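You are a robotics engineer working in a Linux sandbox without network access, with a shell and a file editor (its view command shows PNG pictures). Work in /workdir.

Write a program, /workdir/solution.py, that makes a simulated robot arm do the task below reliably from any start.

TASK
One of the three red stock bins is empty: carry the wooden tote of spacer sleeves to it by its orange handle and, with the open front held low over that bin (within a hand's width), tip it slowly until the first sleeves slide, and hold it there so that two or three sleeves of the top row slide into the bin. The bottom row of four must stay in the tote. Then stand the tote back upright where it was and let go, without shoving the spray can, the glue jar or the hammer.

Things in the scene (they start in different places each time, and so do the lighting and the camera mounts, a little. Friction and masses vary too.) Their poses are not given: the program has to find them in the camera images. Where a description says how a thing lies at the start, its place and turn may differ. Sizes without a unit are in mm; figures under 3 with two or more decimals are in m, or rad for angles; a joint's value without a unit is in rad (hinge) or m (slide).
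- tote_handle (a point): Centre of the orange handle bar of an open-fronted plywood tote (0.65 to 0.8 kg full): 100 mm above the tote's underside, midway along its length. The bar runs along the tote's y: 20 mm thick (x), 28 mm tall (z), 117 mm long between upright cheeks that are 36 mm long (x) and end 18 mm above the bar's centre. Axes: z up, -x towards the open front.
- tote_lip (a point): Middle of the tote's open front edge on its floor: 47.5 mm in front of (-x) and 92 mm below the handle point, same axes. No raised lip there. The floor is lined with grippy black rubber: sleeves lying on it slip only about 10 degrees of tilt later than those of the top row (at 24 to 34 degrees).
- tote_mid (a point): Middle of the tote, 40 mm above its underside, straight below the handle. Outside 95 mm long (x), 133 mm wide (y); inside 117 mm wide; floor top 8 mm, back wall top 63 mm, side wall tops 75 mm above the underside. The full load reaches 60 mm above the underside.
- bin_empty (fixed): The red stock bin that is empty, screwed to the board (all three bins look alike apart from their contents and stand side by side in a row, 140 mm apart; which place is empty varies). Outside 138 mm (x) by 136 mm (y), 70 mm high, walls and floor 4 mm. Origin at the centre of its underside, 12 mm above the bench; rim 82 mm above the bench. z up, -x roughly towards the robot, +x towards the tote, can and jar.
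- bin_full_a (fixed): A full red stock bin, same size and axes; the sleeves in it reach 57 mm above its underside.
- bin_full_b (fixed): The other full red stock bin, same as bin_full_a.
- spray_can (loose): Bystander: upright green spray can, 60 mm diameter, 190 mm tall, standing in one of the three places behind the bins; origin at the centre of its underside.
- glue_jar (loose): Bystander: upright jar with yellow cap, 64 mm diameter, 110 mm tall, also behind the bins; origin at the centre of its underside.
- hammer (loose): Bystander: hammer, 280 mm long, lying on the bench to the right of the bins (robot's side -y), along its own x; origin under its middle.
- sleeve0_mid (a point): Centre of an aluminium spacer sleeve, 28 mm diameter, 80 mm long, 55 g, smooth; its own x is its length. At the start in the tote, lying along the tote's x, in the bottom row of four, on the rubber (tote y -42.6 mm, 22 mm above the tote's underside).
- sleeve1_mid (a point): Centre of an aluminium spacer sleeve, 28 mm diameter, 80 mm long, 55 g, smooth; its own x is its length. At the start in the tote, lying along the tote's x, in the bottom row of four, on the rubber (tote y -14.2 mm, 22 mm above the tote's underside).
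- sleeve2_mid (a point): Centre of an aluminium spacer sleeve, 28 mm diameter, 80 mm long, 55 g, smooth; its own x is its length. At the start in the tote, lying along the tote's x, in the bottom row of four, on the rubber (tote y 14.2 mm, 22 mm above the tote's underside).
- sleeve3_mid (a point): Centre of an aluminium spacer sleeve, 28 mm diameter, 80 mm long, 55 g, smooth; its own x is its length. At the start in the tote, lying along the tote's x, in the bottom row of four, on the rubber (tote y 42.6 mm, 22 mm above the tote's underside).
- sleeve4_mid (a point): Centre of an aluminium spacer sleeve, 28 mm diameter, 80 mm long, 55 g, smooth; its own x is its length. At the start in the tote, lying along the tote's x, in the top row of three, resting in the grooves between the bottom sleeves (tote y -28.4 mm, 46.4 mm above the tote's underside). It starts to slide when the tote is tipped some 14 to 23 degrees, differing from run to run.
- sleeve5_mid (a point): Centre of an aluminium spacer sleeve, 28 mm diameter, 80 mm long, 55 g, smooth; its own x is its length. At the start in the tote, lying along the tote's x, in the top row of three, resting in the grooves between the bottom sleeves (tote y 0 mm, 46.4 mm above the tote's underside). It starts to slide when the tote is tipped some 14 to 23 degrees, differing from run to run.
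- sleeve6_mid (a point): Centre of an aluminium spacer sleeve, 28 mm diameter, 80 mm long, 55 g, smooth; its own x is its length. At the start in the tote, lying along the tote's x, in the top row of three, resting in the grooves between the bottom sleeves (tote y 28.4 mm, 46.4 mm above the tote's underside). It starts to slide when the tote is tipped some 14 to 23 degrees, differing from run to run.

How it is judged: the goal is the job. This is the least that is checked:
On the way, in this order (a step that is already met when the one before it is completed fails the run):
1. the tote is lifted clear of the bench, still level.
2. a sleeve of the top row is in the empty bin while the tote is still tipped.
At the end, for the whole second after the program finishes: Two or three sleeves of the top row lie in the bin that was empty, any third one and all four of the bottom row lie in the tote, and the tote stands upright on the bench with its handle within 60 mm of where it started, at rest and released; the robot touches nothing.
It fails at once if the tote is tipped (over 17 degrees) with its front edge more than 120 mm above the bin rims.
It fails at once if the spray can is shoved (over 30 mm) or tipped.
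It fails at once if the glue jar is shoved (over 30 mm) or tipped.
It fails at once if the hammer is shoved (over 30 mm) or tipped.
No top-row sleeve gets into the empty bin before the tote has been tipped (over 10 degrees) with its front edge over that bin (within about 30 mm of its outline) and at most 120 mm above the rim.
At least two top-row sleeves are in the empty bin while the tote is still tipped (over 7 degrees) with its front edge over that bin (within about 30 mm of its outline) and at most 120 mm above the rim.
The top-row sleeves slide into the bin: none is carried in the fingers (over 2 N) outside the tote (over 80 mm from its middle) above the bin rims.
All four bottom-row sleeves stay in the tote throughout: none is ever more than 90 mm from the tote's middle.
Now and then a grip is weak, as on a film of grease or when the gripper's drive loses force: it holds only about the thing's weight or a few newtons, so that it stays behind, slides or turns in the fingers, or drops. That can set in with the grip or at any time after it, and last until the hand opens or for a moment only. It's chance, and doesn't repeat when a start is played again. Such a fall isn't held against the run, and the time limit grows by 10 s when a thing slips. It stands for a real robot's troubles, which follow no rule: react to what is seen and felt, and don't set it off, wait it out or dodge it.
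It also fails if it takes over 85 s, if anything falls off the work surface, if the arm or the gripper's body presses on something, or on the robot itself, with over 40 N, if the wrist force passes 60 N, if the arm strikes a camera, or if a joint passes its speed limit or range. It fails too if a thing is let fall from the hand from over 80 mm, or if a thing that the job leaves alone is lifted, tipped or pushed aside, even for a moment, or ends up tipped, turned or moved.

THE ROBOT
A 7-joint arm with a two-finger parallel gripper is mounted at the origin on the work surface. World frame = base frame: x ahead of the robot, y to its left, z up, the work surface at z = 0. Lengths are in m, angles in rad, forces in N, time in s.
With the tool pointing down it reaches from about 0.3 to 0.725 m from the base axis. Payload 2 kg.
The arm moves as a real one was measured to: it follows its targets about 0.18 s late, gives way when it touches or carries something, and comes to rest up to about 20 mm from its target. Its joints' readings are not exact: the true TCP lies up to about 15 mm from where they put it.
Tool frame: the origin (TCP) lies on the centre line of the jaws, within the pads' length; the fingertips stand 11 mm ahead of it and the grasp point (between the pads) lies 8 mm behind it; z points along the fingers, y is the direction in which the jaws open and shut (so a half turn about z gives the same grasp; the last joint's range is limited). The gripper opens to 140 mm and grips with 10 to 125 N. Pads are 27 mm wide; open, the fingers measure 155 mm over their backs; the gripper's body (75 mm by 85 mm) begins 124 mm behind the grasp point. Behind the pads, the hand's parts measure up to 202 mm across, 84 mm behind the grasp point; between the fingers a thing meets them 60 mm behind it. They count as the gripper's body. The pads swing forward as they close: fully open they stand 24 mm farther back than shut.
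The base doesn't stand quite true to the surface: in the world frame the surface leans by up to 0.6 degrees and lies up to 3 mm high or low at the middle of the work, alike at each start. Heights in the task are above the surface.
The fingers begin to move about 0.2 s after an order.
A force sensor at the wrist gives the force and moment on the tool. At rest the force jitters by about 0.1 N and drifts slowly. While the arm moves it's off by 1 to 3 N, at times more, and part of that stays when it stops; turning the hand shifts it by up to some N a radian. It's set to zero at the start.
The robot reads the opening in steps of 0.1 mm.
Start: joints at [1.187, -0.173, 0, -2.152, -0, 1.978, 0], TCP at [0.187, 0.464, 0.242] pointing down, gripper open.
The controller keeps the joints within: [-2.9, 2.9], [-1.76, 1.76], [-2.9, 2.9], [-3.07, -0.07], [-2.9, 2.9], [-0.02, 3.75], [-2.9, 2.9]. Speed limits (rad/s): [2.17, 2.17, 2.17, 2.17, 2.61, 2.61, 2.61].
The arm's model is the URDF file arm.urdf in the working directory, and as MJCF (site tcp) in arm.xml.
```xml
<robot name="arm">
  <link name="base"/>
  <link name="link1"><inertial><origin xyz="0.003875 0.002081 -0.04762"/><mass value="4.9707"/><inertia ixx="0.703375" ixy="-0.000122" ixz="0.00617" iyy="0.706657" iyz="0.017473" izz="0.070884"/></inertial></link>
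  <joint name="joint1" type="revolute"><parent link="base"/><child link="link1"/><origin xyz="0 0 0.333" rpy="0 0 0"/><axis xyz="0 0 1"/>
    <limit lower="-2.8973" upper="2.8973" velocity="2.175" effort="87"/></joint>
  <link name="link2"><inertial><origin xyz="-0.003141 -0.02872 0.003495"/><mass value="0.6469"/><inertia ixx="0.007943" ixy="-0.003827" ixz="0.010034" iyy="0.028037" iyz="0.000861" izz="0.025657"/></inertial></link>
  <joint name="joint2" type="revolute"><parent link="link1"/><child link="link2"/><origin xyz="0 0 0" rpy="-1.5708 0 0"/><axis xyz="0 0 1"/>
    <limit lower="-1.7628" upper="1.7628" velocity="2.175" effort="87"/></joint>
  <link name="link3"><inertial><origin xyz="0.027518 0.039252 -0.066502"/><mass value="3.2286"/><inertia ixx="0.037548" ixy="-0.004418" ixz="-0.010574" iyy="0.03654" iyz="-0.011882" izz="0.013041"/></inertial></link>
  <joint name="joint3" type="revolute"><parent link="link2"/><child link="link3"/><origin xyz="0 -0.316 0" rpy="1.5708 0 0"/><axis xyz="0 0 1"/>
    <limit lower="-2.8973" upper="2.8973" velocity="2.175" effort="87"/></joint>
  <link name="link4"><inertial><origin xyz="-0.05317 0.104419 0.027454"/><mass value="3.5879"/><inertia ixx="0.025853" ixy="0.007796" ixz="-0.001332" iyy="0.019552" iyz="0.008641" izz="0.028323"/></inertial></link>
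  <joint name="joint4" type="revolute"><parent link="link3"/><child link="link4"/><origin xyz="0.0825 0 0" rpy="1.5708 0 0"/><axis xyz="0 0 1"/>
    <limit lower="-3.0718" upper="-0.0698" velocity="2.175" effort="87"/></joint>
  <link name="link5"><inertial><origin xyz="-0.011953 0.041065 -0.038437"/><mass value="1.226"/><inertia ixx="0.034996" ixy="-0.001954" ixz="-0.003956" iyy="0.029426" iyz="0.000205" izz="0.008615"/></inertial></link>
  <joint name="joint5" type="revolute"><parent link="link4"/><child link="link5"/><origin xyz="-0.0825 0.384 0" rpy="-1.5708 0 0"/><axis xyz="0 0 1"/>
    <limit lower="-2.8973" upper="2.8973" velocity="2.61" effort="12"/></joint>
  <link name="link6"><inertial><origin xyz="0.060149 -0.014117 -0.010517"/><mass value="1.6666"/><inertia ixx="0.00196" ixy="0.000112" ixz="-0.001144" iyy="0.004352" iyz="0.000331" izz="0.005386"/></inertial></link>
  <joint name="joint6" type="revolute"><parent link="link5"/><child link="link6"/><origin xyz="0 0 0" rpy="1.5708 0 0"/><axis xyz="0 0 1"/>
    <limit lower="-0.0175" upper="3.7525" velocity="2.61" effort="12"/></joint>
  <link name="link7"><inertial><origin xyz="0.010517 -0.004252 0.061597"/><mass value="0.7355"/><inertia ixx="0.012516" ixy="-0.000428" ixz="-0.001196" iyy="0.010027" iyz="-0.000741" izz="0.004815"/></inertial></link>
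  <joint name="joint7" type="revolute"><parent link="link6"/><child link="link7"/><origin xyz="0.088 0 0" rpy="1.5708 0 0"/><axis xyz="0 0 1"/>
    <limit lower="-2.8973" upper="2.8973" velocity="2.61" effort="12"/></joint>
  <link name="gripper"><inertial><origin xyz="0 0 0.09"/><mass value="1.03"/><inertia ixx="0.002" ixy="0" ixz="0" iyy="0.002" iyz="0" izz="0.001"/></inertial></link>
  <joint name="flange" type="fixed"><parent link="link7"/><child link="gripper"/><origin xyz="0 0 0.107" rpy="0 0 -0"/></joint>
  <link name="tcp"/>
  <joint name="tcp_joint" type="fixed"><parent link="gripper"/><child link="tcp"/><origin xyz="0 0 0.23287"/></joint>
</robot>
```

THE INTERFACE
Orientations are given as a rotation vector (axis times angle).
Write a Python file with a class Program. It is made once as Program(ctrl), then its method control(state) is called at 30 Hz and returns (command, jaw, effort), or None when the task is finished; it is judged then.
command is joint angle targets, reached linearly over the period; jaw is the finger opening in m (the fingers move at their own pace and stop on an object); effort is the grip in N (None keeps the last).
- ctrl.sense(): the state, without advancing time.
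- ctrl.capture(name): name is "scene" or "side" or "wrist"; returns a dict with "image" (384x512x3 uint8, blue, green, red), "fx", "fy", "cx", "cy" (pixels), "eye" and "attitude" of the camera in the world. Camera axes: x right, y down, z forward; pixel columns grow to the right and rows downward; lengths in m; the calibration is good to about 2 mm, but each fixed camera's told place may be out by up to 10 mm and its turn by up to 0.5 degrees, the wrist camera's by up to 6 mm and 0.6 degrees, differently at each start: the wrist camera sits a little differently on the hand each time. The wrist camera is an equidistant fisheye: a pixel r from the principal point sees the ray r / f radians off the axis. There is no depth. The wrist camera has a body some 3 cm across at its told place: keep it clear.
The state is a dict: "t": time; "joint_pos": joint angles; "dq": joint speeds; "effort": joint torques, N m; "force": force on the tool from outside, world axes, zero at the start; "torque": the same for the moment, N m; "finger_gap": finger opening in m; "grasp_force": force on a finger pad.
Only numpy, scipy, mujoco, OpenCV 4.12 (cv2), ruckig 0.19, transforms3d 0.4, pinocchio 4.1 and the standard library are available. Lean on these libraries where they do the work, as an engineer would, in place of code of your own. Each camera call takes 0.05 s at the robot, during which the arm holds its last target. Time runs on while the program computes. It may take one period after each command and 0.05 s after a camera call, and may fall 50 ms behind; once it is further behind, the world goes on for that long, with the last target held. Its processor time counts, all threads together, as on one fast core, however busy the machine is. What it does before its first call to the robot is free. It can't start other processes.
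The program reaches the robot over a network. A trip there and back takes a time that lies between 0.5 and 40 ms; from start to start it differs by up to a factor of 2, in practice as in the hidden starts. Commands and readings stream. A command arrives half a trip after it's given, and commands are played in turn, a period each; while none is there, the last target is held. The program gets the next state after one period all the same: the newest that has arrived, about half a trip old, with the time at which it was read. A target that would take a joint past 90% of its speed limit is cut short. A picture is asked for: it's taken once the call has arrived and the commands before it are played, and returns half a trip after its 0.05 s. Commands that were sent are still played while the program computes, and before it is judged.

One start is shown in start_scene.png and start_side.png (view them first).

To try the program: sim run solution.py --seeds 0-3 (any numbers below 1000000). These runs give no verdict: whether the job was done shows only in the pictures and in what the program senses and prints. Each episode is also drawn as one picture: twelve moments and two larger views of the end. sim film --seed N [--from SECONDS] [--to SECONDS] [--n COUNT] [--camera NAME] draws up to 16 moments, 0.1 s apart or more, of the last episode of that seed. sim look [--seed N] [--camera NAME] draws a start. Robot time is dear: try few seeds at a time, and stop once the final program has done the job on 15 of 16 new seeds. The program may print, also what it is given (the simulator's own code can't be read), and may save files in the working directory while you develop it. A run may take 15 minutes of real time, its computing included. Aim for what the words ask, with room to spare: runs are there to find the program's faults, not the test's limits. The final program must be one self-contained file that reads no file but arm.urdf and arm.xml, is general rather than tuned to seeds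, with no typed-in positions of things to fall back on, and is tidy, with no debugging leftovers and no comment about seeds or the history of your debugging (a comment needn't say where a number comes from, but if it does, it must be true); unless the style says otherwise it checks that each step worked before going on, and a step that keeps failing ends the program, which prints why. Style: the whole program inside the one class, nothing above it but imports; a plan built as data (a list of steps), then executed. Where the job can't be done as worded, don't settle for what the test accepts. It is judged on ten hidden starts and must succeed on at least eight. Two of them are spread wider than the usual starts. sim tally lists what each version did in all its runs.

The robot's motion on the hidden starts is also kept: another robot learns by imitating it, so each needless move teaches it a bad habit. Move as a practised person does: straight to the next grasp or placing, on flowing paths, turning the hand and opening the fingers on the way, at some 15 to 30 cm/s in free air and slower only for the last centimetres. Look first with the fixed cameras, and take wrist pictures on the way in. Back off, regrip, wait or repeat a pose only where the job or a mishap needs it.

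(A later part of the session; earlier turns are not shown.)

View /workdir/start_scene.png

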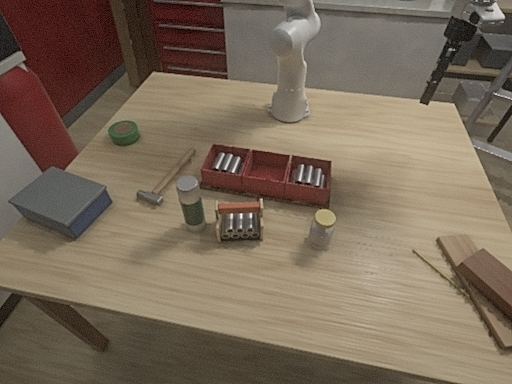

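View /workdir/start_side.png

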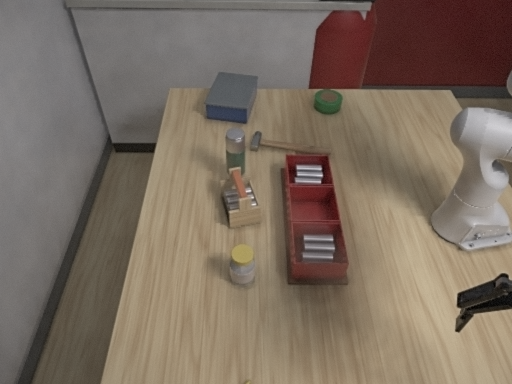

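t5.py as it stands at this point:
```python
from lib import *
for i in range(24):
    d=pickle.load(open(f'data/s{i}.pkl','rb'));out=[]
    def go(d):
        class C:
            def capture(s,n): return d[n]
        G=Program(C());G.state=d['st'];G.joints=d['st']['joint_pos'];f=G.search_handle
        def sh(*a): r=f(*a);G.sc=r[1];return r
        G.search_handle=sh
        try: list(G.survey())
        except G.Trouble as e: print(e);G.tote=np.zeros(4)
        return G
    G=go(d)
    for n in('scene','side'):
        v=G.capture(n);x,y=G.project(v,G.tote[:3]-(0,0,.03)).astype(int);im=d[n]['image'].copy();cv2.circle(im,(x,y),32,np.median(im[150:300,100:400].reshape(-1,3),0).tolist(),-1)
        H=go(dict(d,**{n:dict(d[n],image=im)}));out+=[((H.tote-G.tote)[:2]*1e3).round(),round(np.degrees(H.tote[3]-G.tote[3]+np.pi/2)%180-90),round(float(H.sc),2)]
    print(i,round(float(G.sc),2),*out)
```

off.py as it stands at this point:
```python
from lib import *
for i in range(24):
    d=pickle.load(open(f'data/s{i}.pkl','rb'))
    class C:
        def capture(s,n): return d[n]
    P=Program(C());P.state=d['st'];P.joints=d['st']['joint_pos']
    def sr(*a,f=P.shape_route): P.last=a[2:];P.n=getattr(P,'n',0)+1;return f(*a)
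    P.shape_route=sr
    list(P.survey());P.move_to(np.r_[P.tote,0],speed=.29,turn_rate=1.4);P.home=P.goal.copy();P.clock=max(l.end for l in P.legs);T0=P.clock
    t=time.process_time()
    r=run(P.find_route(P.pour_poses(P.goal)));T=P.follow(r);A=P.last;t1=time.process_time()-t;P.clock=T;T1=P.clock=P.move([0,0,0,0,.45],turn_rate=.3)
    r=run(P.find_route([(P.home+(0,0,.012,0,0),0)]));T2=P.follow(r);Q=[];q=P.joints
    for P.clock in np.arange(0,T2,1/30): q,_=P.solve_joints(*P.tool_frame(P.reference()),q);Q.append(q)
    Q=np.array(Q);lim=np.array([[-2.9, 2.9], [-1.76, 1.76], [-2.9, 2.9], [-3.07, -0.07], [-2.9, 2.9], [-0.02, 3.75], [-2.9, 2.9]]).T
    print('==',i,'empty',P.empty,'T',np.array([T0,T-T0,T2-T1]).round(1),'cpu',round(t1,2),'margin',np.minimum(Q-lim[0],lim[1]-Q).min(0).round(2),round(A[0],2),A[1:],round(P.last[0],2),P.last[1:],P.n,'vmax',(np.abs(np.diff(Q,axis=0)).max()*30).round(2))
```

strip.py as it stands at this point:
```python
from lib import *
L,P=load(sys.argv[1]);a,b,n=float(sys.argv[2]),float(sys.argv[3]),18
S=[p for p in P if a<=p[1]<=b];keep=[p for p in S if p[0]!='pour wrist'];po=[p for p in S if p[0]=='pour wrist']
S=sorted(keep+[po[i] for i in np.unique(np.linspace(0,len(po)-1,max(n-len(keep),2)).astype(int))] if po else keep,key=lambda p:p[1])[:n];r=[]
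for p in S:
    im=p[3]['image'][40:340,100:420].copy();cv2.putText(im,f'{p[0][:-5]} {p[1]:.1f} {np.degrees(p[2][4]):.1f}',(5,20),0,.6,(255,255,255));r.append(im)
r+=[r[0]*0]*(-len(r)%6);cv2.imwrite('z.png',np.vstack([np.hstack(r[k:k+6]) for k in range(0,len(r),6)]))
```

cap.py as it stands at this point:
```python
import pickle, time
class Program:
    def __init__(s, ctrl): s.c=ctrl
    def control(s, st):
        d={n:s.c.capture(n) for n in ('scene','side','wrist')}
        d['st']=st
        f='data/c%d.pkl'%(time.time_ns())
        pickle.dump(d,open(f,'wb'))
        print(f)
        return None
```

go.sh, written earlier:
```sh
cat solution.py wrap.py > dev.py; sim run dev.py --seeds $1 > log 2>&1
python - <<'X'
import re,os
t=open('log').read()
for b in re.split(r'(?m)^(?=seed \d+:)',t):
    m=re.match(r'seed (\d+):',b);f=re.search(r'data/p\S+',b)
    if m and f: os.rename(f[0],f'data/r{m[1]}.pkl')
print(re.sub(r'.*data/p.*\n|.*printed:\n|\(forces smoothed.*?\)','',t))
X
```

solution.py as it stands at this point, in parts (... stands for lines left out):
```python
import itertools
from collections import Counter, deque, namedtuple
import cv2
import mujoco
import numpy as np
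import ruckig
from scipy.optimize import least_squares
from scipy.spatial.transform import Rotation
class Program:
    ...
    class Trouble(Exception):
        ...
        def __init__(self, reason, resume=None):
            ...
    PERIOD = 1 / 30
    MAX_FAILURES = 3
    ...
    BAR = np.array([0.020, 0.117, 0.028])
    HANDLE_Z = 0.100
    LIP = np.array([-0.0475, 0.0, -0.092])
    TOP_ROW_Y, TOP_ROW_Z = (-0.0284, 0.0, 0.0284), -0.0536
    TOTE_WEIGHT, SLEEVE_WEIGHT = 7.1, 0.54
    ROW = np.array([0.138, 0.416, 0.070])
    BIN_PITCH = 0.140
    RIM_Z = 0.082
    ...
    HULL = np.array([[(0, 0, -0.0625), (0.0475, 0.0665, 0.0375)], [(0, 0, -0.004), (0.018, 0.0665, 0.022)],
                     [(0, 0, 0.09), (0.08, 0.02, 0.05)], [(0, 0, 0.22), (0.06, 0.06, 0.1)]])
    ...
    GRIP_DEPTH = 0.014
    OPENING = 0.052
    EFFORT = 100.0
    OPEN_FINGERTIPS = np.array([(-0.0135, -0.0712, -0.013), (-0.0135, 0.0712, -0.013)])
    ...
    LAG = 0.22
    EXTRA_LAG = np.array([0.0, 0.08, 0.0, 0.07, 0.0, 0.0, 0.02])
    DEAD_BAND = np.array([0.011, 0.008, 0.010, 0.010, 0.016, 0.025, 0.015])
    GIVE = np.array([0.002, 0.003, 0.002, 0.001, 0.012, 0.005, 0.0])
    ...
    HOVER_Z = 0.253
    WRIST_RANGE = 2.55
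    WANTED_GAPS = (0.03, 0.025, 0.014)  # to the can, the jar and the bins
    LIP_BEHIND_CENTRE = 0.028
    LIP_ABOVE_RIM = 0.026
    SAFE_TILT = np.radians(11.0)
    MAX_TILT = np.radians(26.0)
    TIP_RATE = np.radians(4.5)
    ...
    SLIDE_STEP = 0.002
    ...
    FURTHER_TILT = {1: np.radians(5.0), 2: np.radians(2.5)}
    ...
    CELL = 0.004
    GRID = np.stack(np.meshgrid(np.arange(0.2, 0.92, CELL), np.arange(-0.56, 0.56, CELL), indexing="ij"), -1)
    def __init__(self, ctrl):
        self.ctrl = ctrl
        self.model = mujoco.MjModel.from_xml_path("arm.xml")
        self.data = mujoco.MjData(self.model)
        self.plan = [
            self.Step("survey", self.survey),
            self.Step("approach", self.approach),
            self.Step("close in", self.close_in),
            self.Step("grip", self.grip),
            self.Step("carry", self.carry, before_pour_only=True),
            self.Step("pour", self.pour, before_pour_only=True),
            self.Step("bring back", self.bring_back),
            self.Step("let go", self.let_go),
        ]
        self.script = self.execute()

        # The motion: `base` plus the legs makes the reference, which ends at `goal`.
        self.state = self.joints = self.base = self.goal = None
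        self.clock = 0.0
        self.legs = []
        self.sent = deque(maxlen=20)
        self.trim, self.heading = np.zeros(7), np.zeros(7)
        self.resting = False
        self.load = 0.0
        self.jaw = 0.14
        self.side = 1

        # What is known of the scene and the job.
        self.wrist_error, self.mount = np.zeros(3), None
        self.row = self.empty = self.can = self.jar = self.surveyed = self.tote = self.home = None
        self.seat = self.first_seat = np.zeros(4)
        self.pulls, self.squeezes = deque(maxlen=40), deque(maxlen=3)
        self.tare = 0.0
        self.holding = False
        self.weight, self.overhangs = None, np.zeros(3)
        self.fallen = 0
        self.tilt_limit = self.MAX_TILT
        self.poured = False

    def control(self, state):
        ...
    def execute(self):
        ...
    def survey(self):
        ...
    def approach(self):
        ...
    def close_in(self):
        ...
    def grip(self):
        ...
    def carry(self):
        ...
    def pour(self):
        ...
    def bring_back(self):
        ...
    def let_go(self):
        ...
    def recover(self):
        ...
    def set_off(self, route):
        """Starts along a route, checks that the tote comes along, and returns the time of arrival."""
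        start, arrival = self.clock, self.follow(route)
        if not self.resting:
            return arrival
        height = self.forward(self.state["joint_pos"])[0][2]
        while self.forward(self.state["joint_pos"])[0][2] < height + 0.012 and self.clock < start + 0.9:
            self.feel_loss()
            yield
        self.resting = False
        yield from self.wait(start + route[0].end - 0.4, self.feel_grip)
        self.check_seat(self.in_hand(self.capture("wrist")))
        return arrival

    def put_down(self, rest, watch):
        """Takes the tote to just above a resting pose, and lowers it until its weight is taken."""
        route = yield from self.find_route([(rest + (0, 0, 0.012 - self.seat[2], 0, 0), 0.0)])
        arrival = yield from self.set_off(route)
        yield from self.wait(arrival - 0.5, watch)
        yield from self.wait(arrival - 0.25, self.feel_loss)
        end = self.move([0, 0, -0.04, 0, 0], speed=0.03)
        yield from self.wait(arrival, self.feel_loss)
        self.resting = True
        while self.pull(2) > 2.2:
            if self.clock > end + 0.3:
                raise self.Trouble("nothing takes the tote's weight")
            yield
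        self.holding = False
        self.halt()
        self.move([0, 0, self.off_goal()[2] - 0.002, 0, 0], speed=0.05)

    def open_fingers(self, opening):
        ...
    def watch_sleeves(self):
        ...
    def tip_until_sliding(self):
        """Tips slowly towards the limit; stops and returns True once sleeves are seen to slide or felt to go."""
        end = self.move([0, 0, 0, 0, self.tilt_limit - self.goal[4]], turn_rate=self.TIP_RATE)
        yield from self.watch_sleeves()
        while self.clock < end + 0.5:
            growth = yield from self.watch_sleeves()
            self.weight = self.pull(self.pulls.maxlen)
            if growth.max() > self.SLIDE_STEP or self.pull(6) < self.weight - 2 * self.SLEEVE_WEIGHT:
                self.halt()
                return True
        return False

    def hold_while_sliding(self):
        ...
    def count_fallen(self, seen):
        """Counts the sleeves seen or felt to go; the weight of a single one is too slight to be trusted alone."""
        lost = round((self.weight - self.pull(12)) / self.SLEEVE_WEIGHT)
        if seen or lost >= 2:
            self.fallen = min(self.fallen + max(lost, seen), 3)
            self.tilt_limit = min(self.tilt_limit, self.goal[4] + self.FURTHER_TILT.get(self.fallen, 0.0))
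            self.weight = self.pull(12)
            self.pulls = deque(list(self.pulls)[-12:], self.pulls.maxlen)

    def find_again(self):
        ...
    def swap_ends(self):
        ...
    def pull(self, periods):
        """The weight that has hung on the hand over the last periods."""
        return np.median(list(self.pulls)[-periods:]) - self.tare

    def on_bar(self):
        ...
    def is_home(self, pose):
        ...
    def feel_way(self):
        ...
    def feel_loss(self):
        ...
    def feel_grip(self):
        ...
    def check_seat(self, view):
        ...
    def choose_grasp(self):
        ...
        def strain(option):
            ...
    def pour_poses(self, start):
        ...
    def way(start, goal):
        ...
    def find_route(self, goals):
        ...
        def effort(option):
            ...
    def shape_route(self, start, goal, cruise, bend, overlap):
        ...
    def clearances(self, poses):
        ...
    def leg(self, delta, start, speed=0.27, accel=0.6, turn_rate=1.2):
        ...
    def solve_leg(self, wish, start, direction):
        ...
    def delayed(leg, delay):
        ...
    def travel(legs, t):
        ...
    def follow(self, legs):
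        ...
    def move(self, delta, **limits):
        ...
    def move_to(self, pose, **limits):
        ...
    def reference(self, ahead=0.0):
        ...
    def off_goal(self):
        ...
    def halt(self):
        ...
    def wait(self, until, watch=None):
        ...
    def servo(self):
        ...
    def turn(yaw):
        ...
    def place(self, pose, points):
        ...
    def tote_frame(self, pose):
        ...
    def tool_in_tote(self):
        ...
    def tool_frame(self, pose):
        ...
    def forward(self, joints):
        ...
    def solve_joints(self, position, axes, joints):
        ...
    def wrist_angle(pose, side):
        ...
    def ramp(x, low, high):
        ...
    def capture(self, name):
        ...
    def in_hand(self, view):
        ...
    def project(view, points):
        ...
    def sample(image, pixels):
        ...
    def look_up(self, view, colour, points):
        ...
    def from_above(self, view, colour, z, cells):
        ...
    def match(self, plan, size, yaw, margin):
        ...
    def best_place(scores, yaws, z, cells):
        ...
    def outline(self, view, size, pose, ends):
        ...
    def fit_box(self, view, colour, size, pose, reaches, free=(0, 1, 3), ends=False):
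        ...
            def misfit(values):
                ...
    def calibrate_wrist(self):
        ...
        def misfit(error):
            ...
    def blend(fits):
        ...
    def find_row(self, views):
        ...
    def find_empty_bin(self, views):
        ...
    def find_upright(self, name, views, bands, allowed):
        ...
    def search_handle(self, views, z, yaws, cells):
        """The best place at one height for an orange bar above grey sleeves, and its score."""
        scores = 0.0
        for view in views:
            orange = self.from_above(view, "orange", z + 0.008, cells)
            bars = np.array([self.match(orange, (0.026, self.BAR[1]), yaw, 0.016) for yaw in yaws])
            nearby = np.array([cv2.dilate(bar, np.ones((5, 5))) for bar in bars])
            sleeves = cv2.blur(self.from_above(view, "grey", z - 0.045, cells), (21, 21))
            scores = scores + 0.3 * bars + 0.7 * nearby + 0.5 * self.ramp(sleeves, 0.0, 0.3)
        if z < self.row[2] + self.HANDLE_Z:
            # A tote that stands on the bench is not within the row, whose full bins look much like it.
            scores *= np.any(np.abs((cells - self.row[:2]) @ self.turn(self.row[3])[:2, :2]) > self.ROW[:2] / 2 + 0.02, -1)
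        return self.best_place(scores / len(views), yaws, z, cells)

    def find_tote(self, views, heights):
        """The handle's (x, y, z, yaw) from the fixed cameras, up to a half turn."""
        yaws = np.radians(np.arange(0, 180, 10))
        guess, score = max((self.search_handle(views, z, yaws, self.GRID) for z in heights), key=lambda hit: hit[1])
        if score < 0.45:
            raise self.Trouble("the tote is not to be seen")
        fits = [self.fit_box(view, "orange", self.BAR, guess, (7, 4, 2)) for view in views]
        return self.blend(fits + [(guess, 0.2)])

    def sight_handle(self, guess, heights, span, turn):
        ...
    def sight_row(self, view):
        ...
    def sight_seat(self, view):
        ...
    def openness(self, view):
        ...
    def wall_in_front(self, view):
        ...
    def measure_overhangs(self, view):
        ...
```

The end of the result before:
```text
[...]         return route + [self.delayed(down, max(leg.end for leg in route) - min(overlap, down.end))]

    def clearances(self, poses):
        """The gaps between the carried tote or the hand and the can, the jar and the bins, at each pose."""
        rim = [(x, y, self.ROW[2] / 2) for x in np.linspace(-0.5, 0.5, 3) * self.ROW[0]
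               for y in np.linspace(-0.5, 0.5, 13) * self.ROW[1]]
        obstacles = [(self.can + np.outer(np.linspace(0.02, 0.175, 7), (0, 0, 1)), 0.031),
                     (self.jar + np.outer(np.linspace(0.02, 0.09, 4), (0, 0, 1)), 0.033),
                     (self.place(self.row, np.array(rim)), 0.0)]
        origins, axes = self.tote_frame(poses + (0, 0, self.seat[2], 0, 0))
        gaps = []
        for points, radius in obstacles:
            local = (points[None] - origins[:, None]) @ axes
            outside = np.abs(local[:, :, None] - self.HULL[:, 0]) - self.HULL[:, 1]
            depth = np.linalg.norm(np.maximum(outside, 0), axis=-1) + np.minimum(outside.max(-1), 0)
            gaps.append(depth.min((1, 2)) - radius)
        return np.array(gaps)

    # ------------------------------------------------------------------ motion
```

```bash
cd /workdir; python - <<'E'
s=open('solution.py').read()
def rep(a,b):
    global s
    assert s.count(a)==1,a;s=s.replace(a,b)
rep('scores + 0.3 * bars + 0.7 * nearby + 0.5 * self.ramp(sleeves, 0.0, 0.3)','scores + (0.3 * bars + 0.7 * nearby) * (0.25 + 0.75 * self.ramp(sleeves, 0.0, 0.25))')
rep('if score < 0.45:','if score < 0.15:')
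rep('while self.pull(2) > 2.2:','while self.pull(2) > 2.8:')
rep('''        """Counts the sleeves seen or felt to go; the weight of a single one is too slight to be trusted alone."""
        lost = round((self.weight - self.pull(12)) / self.SLEEVE_WEIGHT)
        if seen or lost >= 2:
            self.fallen = min(self.fallen + max(lost, seen), 3)
''','''        """Counts the sleeves seen or felt to go; the weight alone is trusted only for a loss of more than two."""
        lost = (self.weight - self.pull(12)) / self.SLEEVE_WEIGHT
        if seen or lost > 2.3:
            self.fallen = min(self.fallen + max(round(lost), seen), 3)
''')
rep('''            self.weight = self.pull(12)
            self.pulls = deque(list(self.pulls)[-12:], self.pulls.maxlen)
''','''            self.weight = self.pull(12)
''')
rep('''        yield from self.watch_sleeves()
        while self.clock < end + 0.5:
            growth = yield from self.watch_sleeves()
            self.weight = self.pull(self.pulls.maxlen)
''','''        start = self.clock
        yield from self.watch_sleeves()
        while self.clock < end + 0.5:
            growth = yield from self.watch_sleeves()
            if self.reference()[4] < self.SAFE_TILT + 0.02:
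                continue
            self.weight = self.pull(round((self.clock - start) / self.PERIOD))
''')
rep('''        return np.median(list(self.pulls)[-periods:]) - self.tare''','''        return np.median(list(self.pulls)[-periods:]) - self.tare''')
rep('deque(maxlen=40), deque','deque(maxlen=30), deque')
rep('''        self.resting = False
        self.load = 0.0
        self.jaw = 0.14
        self.side = 1
''','''        self.resting = False  # the tote is in the fingers and on something firm
        self.load = 0.0
        self.jaw = 0.14
        self.side = 1  # the tool's x is the tote's y times this
''')
open('solution.py','w').write(s)
E
python t5.py; python off.py | cut -c1-30 | tail -2; awk 'length>125' solution.py; python -m pyflakes solution.py 2>&1 | head
```

```text
0 0.69 [-1. -3.] 2 0.4 [2. 4.] -1 0.34
1 0.63 [ 2. -2.] 2 0.39 [-3.  3.] -3 0.27
2 0.6 [-5. -0.] -1 0.31 [5. 0.] 1 0.3
3 0.59 [ 3. -1.] 1 0.27 [-6.  2.] 1 0.34
4 0.52 [-0. -2.] 2 0.38 [-65.  23.] 82 0.19
5 0.65 [-0.  1.] -2 0.32 [ 0. -0.] 1 0.33
6 0.73 [ 1. -1.] 1 0.37 [-2.  2.] 0 0.38
7 0.63 [2. 1.] 3 0.37 [-2. -2.] -1 0.28
8 0.58 [-3. -3.] 3 0.32 [-3.  3.] -4 0.27
9 0.55 [1. 6.] 3 0.25 [-2. -7.] -4 0.33
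10 0.63 [2. 0.] -1 0.37 [-1. -0.] 1 0.3
11 0.76 [ 1. -0.] 3 0.41 [-1. -0.] -3 0.35
12 0.5 [2. 7.] -14 0.23 [-0. -1.] 2 0.32
13 0.62 [-1. -9.] 2 0.29 [0. 1.] 0 0.33
14 0.69 [ 2. -0.] -2 0.37 [-3. -1.] 3 0.35
15 0.65 [1. 1.] -3 0.31 [-1. -2.] 2 0.36
16 0.44 [ 12. -21.] 5 0.16 [-0.  1.] 0 0.28
17 0.67 [ 2. -3.] -1 0.33 [-3.  4.] 0 0.35
18 0.73 [ 1. -2.] 1 0.37 [-2.  2.] -4 0.37
19 0.33 [  29. -417.] 9 0.28 [1. 3.] 1 0.3
20 0.77 [ 1. -3.] 2 0.4 [-2.  4.] -1 0.38
21 0.68 [-0.  2.] -2 0.38 [ 0. -2.] 1 0.33
22 0.74 [2. 0.] -3 0.37 [-1. -1.] 1 0.38
23 0.68 [-1.  1.] 1 0.33 [ 2. -1.] 0 0.36
== 22 empty 1 T [3.  2.2 3.2] 
== 23 empty 0 T [2.8 2.9 3.6]
```

```bash
cd /workdir; python - <<'E'
s=open('solution.py').read()
def rep(a,b):
    global s
    assert s.count(a)==1,a;s=s.replace(a,b)
rep('''            orange = self.from_above(view, "orange", z + 0.008, cells)
''','''            orange, red = (self.from_above(view, colour, z + 0.008, cells) for colour in ("orange", "red"))
            # Where a broad patch of red blurs into the bench it looks orange too.
            orange *= 1 - cv2.dilate(cv2.erode(red, np.ones((7, 7))), np.ones((13, 13)))
''')
open('solution.py','w').write(s)
E
python t5.py
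```

```text
0 0.7 [-1. -3.] 2 0.4 [2. 4.] -1 0.34
1 0.69 [ 2. -2.] 2 0.39 [-4.  2.] -1 0.3
2 0.6 [-5. -0.] -1 0.31 [5. 0.] 1 0.3
3 0.6 [ 3. -1.] 1 0.27 [-5.  1.] 0 0.34
4 0.56 [-0. -2.] 2 0.38 [0. 3.] -1 0.19
5 0.66 [-0.  1.] -2 0.32 [ 1. -0.] 2 0.35
6 0.73 [ 1. -1.] 1 0.37 [-2.  2.] 0 0.38
7 0.69 [2. 1.] -1 0.37 [-2. -1.] -5 0.34
8 0.63 [-3. -3.] 3 0.32 [-3.  3.] -4 0.31
9 0.55 [1. 6.] 3 0.25 [-2. -7.] -4 0.33
10 0.65 [2. 0.] -1 0.37 [-1. -0.] 1 0.3
11 0.76 [ 1. -0.] 3 0.41 [-1. -0.] -3 0.35
12 0.52 [2. 6.] -14 0.23 [-0. -2.] 3 0.33
13 0.64 [-1. -9.] 2 0.32 [0. 1.] 0 0.33
14 0.71 [ 2. -0.] -2 0.37 [-3. -0.] 4 0.36
15 0.65 [1. 1.] -3 0.31 [-1. -2.] 2 0.36
16 0.47 [ 12. -22.] 4 0.16 [-0.  1.] -1 0.32
17 0.7 [ 2. -3.] 0 0.33 [-3.  3.] 0 0.38
18 0.73 [ 1. -2.] 1 0.37 [-2.  2.] -4 0.37
the tote is not to be seen
19 0.35 [-573. -222.] 17 0.13 [1. 3.] 1 0.3
20 0.77 [ 1. -3.] 2 0.4 [-2.  4.] -1 0.38
21 0.72 [-0.  2.] -2 0.38 [ 0. -2.] 1 0.37
22 0.74 [2. 0.] -3 0.37 [-1. -1.] 1 0.38
23 0.67 [-1.  1.] 1 0.32 [ 2. -1.] 0 0.36
```

```bash
cd /workdir; cp wrap.py wrap0.py; echo "    def openness(s,v): return -_P.openness(s,v)" >> wrap.py; bash go.sh 17; cp wrap0.py wrap.py; sim run solution.py --seeds 100-107 | sed 's/(forces smoothed.*limit)//' | grep -v printed
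cat > ends.py <<'E'
import cv2,numpy as np,glob,sys,os
ims=[]
for s in sys.argv[1:]:
    f=max(glob.glob(f'pics/film_*_{s}.png'),key=os.path.getmtime);im=cv2.imread(f)
    a=np.hstack([im[675:1000,130:470],cv2.resize(im[770:1095,720:1060],(340,325)),cv2.resize(im[30:180,60:240],(300,250)).repeat(1,0).tolist() and np.pad(cv2.resize(im[480:630,960:1140],(300,250)),((0,75),(0,0),(0,0)))]);cv2.putText(a,s,(5,45),0,.8,(255,255,255),2);ims.append(a)
ims+=[ims[0]*0]*(len(ims)%2)
cv2.imwrite('z.png',np.vstack([np.hstack(ims[k:k+2]) for k in range(0,len(ims),2)]))
E
python ends.py 100 101 102 103 104 105 106 107
```

View /workdir/z.png

```text
seed 17: ran (23.26 s, 0.13 s of it while the program computed)
  peaks : {'wrist_N': 10.19, 'joint_speed': 0.48}
    handle [ 0.639  0.113  0.115 -1.359] [ 7. -5. 15. 24.]
    9.9 s, pour: the tote's back faces the bin
    row 0.0
    lost 3.36 3 17.4 16.6
    handle [0.639 0.112 0.113 1.776] [ 0. -1. -2. -6.]
    Finished: 3 sleeves are poured and the tote is back.
    seats [-0.3 -2.5 -5.2  3.7] [-0.3 -2.5 -6.8 -8.1] [ 0.7  2.6 -5.2  7.9]
seed 17 drawn, picture: /workdir/pics/film_49_17.png
1 run

seed 100: ran (19.67 s, 0.17 s of it while the program computed)
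  peaks : {'wrist_N': 9.7, 'joint_speed': 0.35}
    Finished: 3 sleeves are poured and the tote is back.
seed 101: ran (20.47 s, 0.2 s of it while the program computed)
  peaks : {'wrist_N': 9.55, 'joint_speed': 0.47}
    Finished: 3 sleeves are poured and the tote is back.
seed 102: ran (27.89 s, 0.23 s of it while the program computed)
  peaks : {'wrist_N': 10.37, 'joint_speed': 0.37}
    11.6 s, pour: the tote's back faces the bin
    Finished: 3 sleeves are poured and the tote is back.
seed 103: ran (24.18 s, 0.18 s of it while the program computed)
  peaks : {'wrist_N': 9.57, 'joint_speed': 0.44}
    Finished: 3 sleeves are poured and the tote is back.
seed 104: ran (20.68 s, 0.21 s of it while the program computed)
  peaks : {'wrist_N': 9.96, 'joint_speed': 0.34}
    Finished: 3 sleeves are poured and the tote is back.
seed 105: ran (39.47 s, 0.22 s of it while the program computed)
  peaks : {'wrist_N': 11.02, 'joint_speed': 0.57}
    6.4 s, carry: the handle has slid in the fingers
    9.9 s, grip: the fingers closed to 14 mm, not on the bar
    14.2 s, carry: the handle has slid in the fingers
    22.3 s, pour: the handle has slid in the fingers
    Finished: 3 sleeves are poured and the tote is back.
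seed 106: ran (21.05 s, 0.16 s of it while the program computed)
  peaks : {'wrist_N': 9.27, 'joint_speed': 0.53}
    Finished: 3 sleeves are poured and the tote is back.
seed 107: ran (19.81 s, 0.15 s of it while the program computed)
  peaks : {'wrist_N': 10.22, 'joint_speed': 0.43}
    Finished: 3 sleeves are poured and the tote is back.
seed 100 drawn, picture: /workdir/pics/film_57_100.png
seed 101 drawn, picture: /workdir/pics/film_57_101.png
seed 102 drawn, picture: /workdir/pics/film_57_102.png
seed 103 drawn, picture: /workdir/pics/film_57_103.png
seed 104 drawn, picture: /workdir/pics/film_57_104.png
seed 105 drawn, picture: /workdir/pics/film_57_105.png
seed 106 drawn, picture: /workdir/pics/film_57_106.png
seed 107 drawn, picture: /workdir/pics/film_57_107.png
8 run
```

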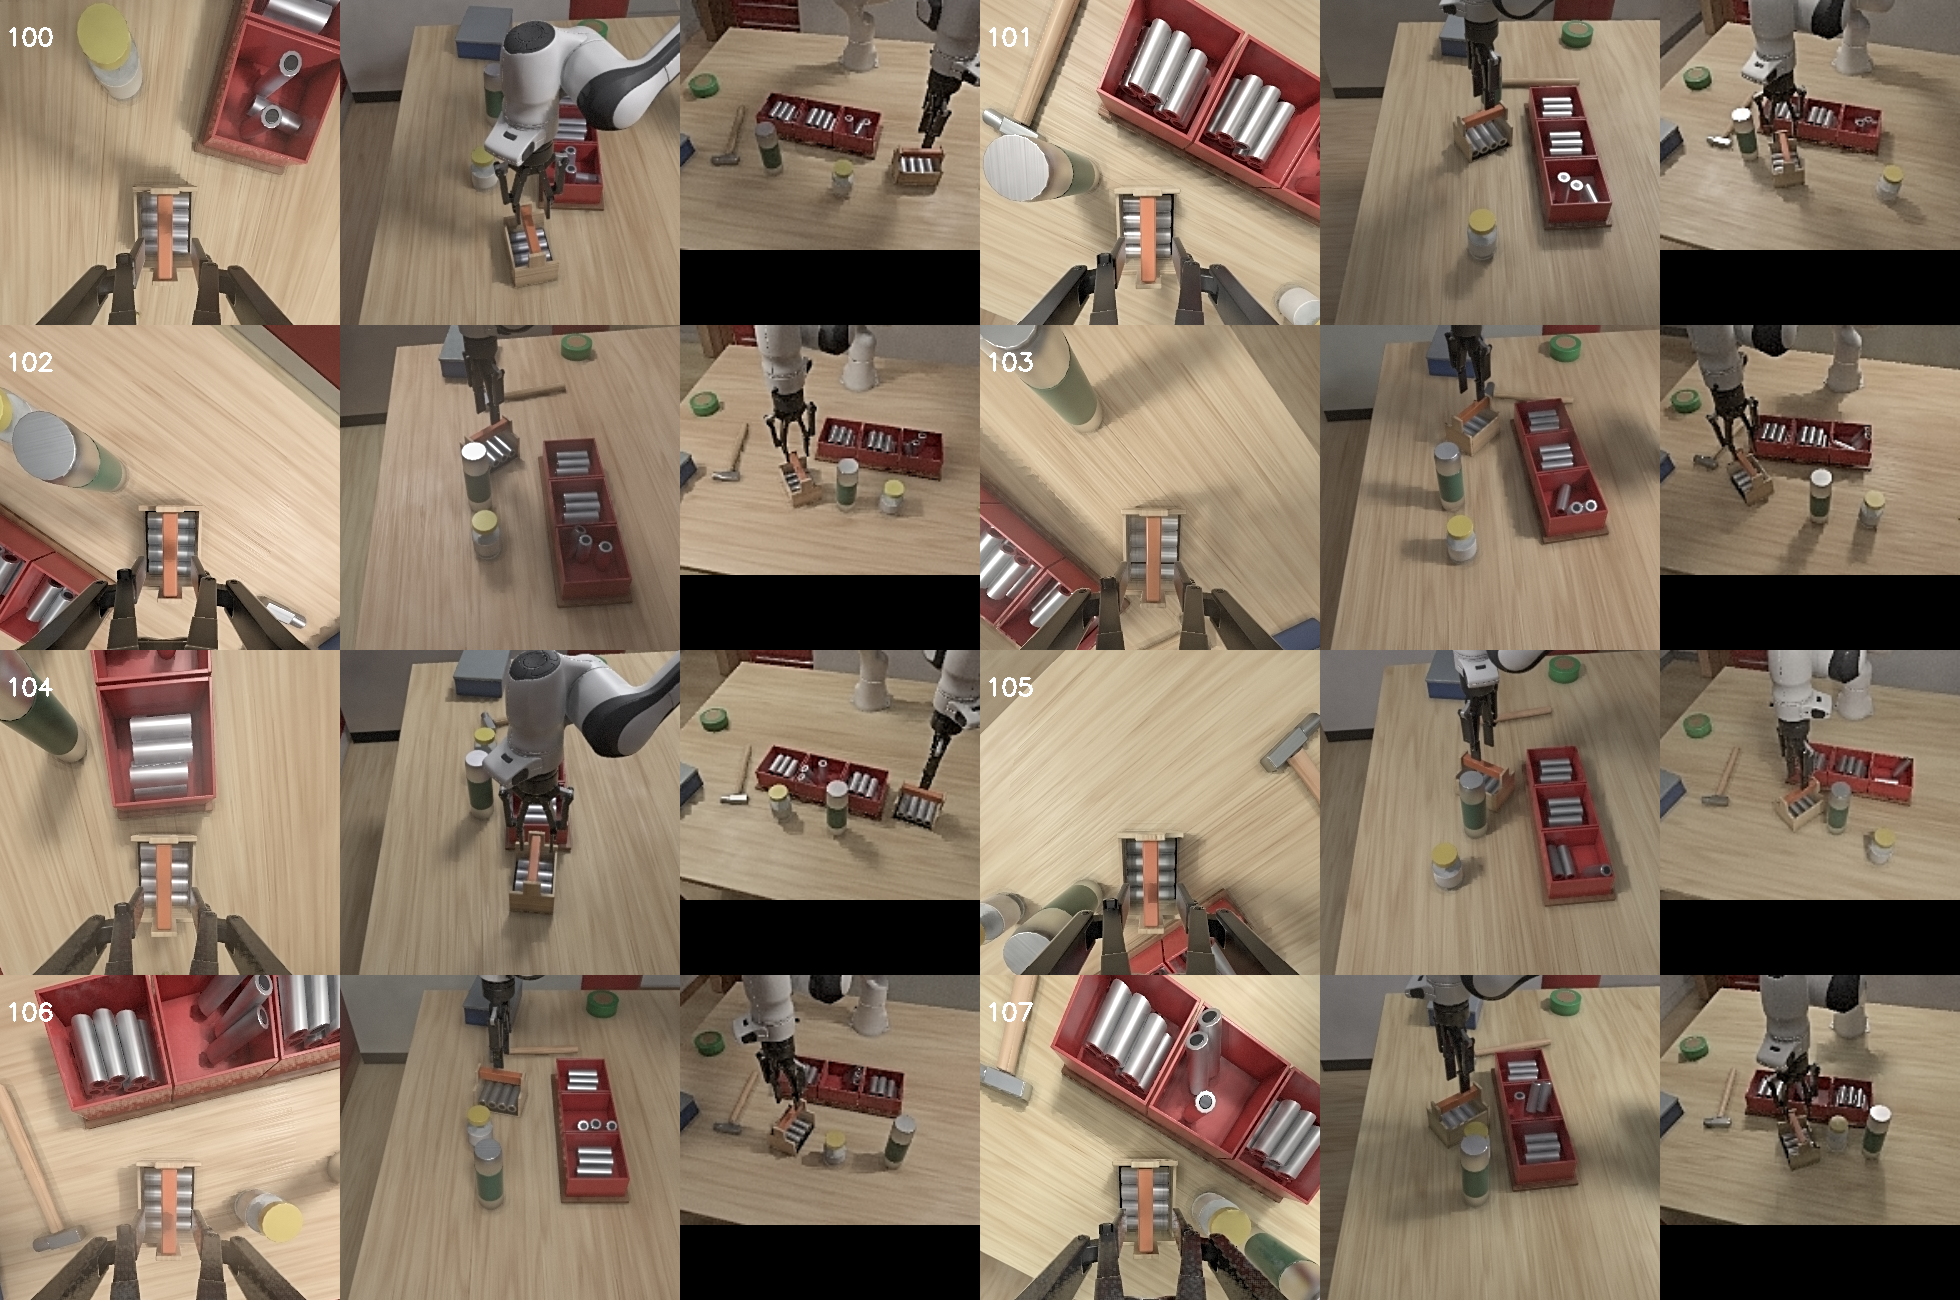

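```bash
cd /workdir; sim film --seed 105 --from 5.3 --to 23.3 --n 16 --camera wrist; cp $(ls -t pics/part* | head -1) z2.png; bash go.sh 105; python strip.py 105 3 24; sim run cap.py --seeds 102 > log; mv $(grep -o 'data/c[0-9]*.pkl' log) data/s102.pkl
```

View /workdir/z2.png

View /workdir/z.png

```text
picture: /workdir/pics/part_1_105.png
seed 105: ran (38.93 s, 0.11 s of it while the program computed)
  peaks : {'wrist_N': 10.92, 'joint_speed': 0.57}
    handle [ 0.623 -0.099  0.109  0.954] [15. -2.  9. 21.]
    6.3 s, carry: the handle has slid in the fingers
      resume grip
    10.6 s, carry: the handle has slid in the fingers
      resume grip
    row 11.1
    18.5 s, pour: the handle has slid in the fingers
      resume grip
    row 0.0
    lost -0.32 0 15.2 25.3
    lost 2.79 3 25.5 31.1
    handle [ 0.625 -0.1    0.108  0.967] [ 3. -0. -1. 13.]
    Finished: 3 sleeves are poured and the tote is back.
    seats [ 0.2  3.1 -3.1  6. ] [ -0.4  -2.3  -4.9 -15. ] [ 4.1  3.2 18.1 44.3]
seed 105 drawn, picture: /workdir/pics/film_58_105.png
1 run
```

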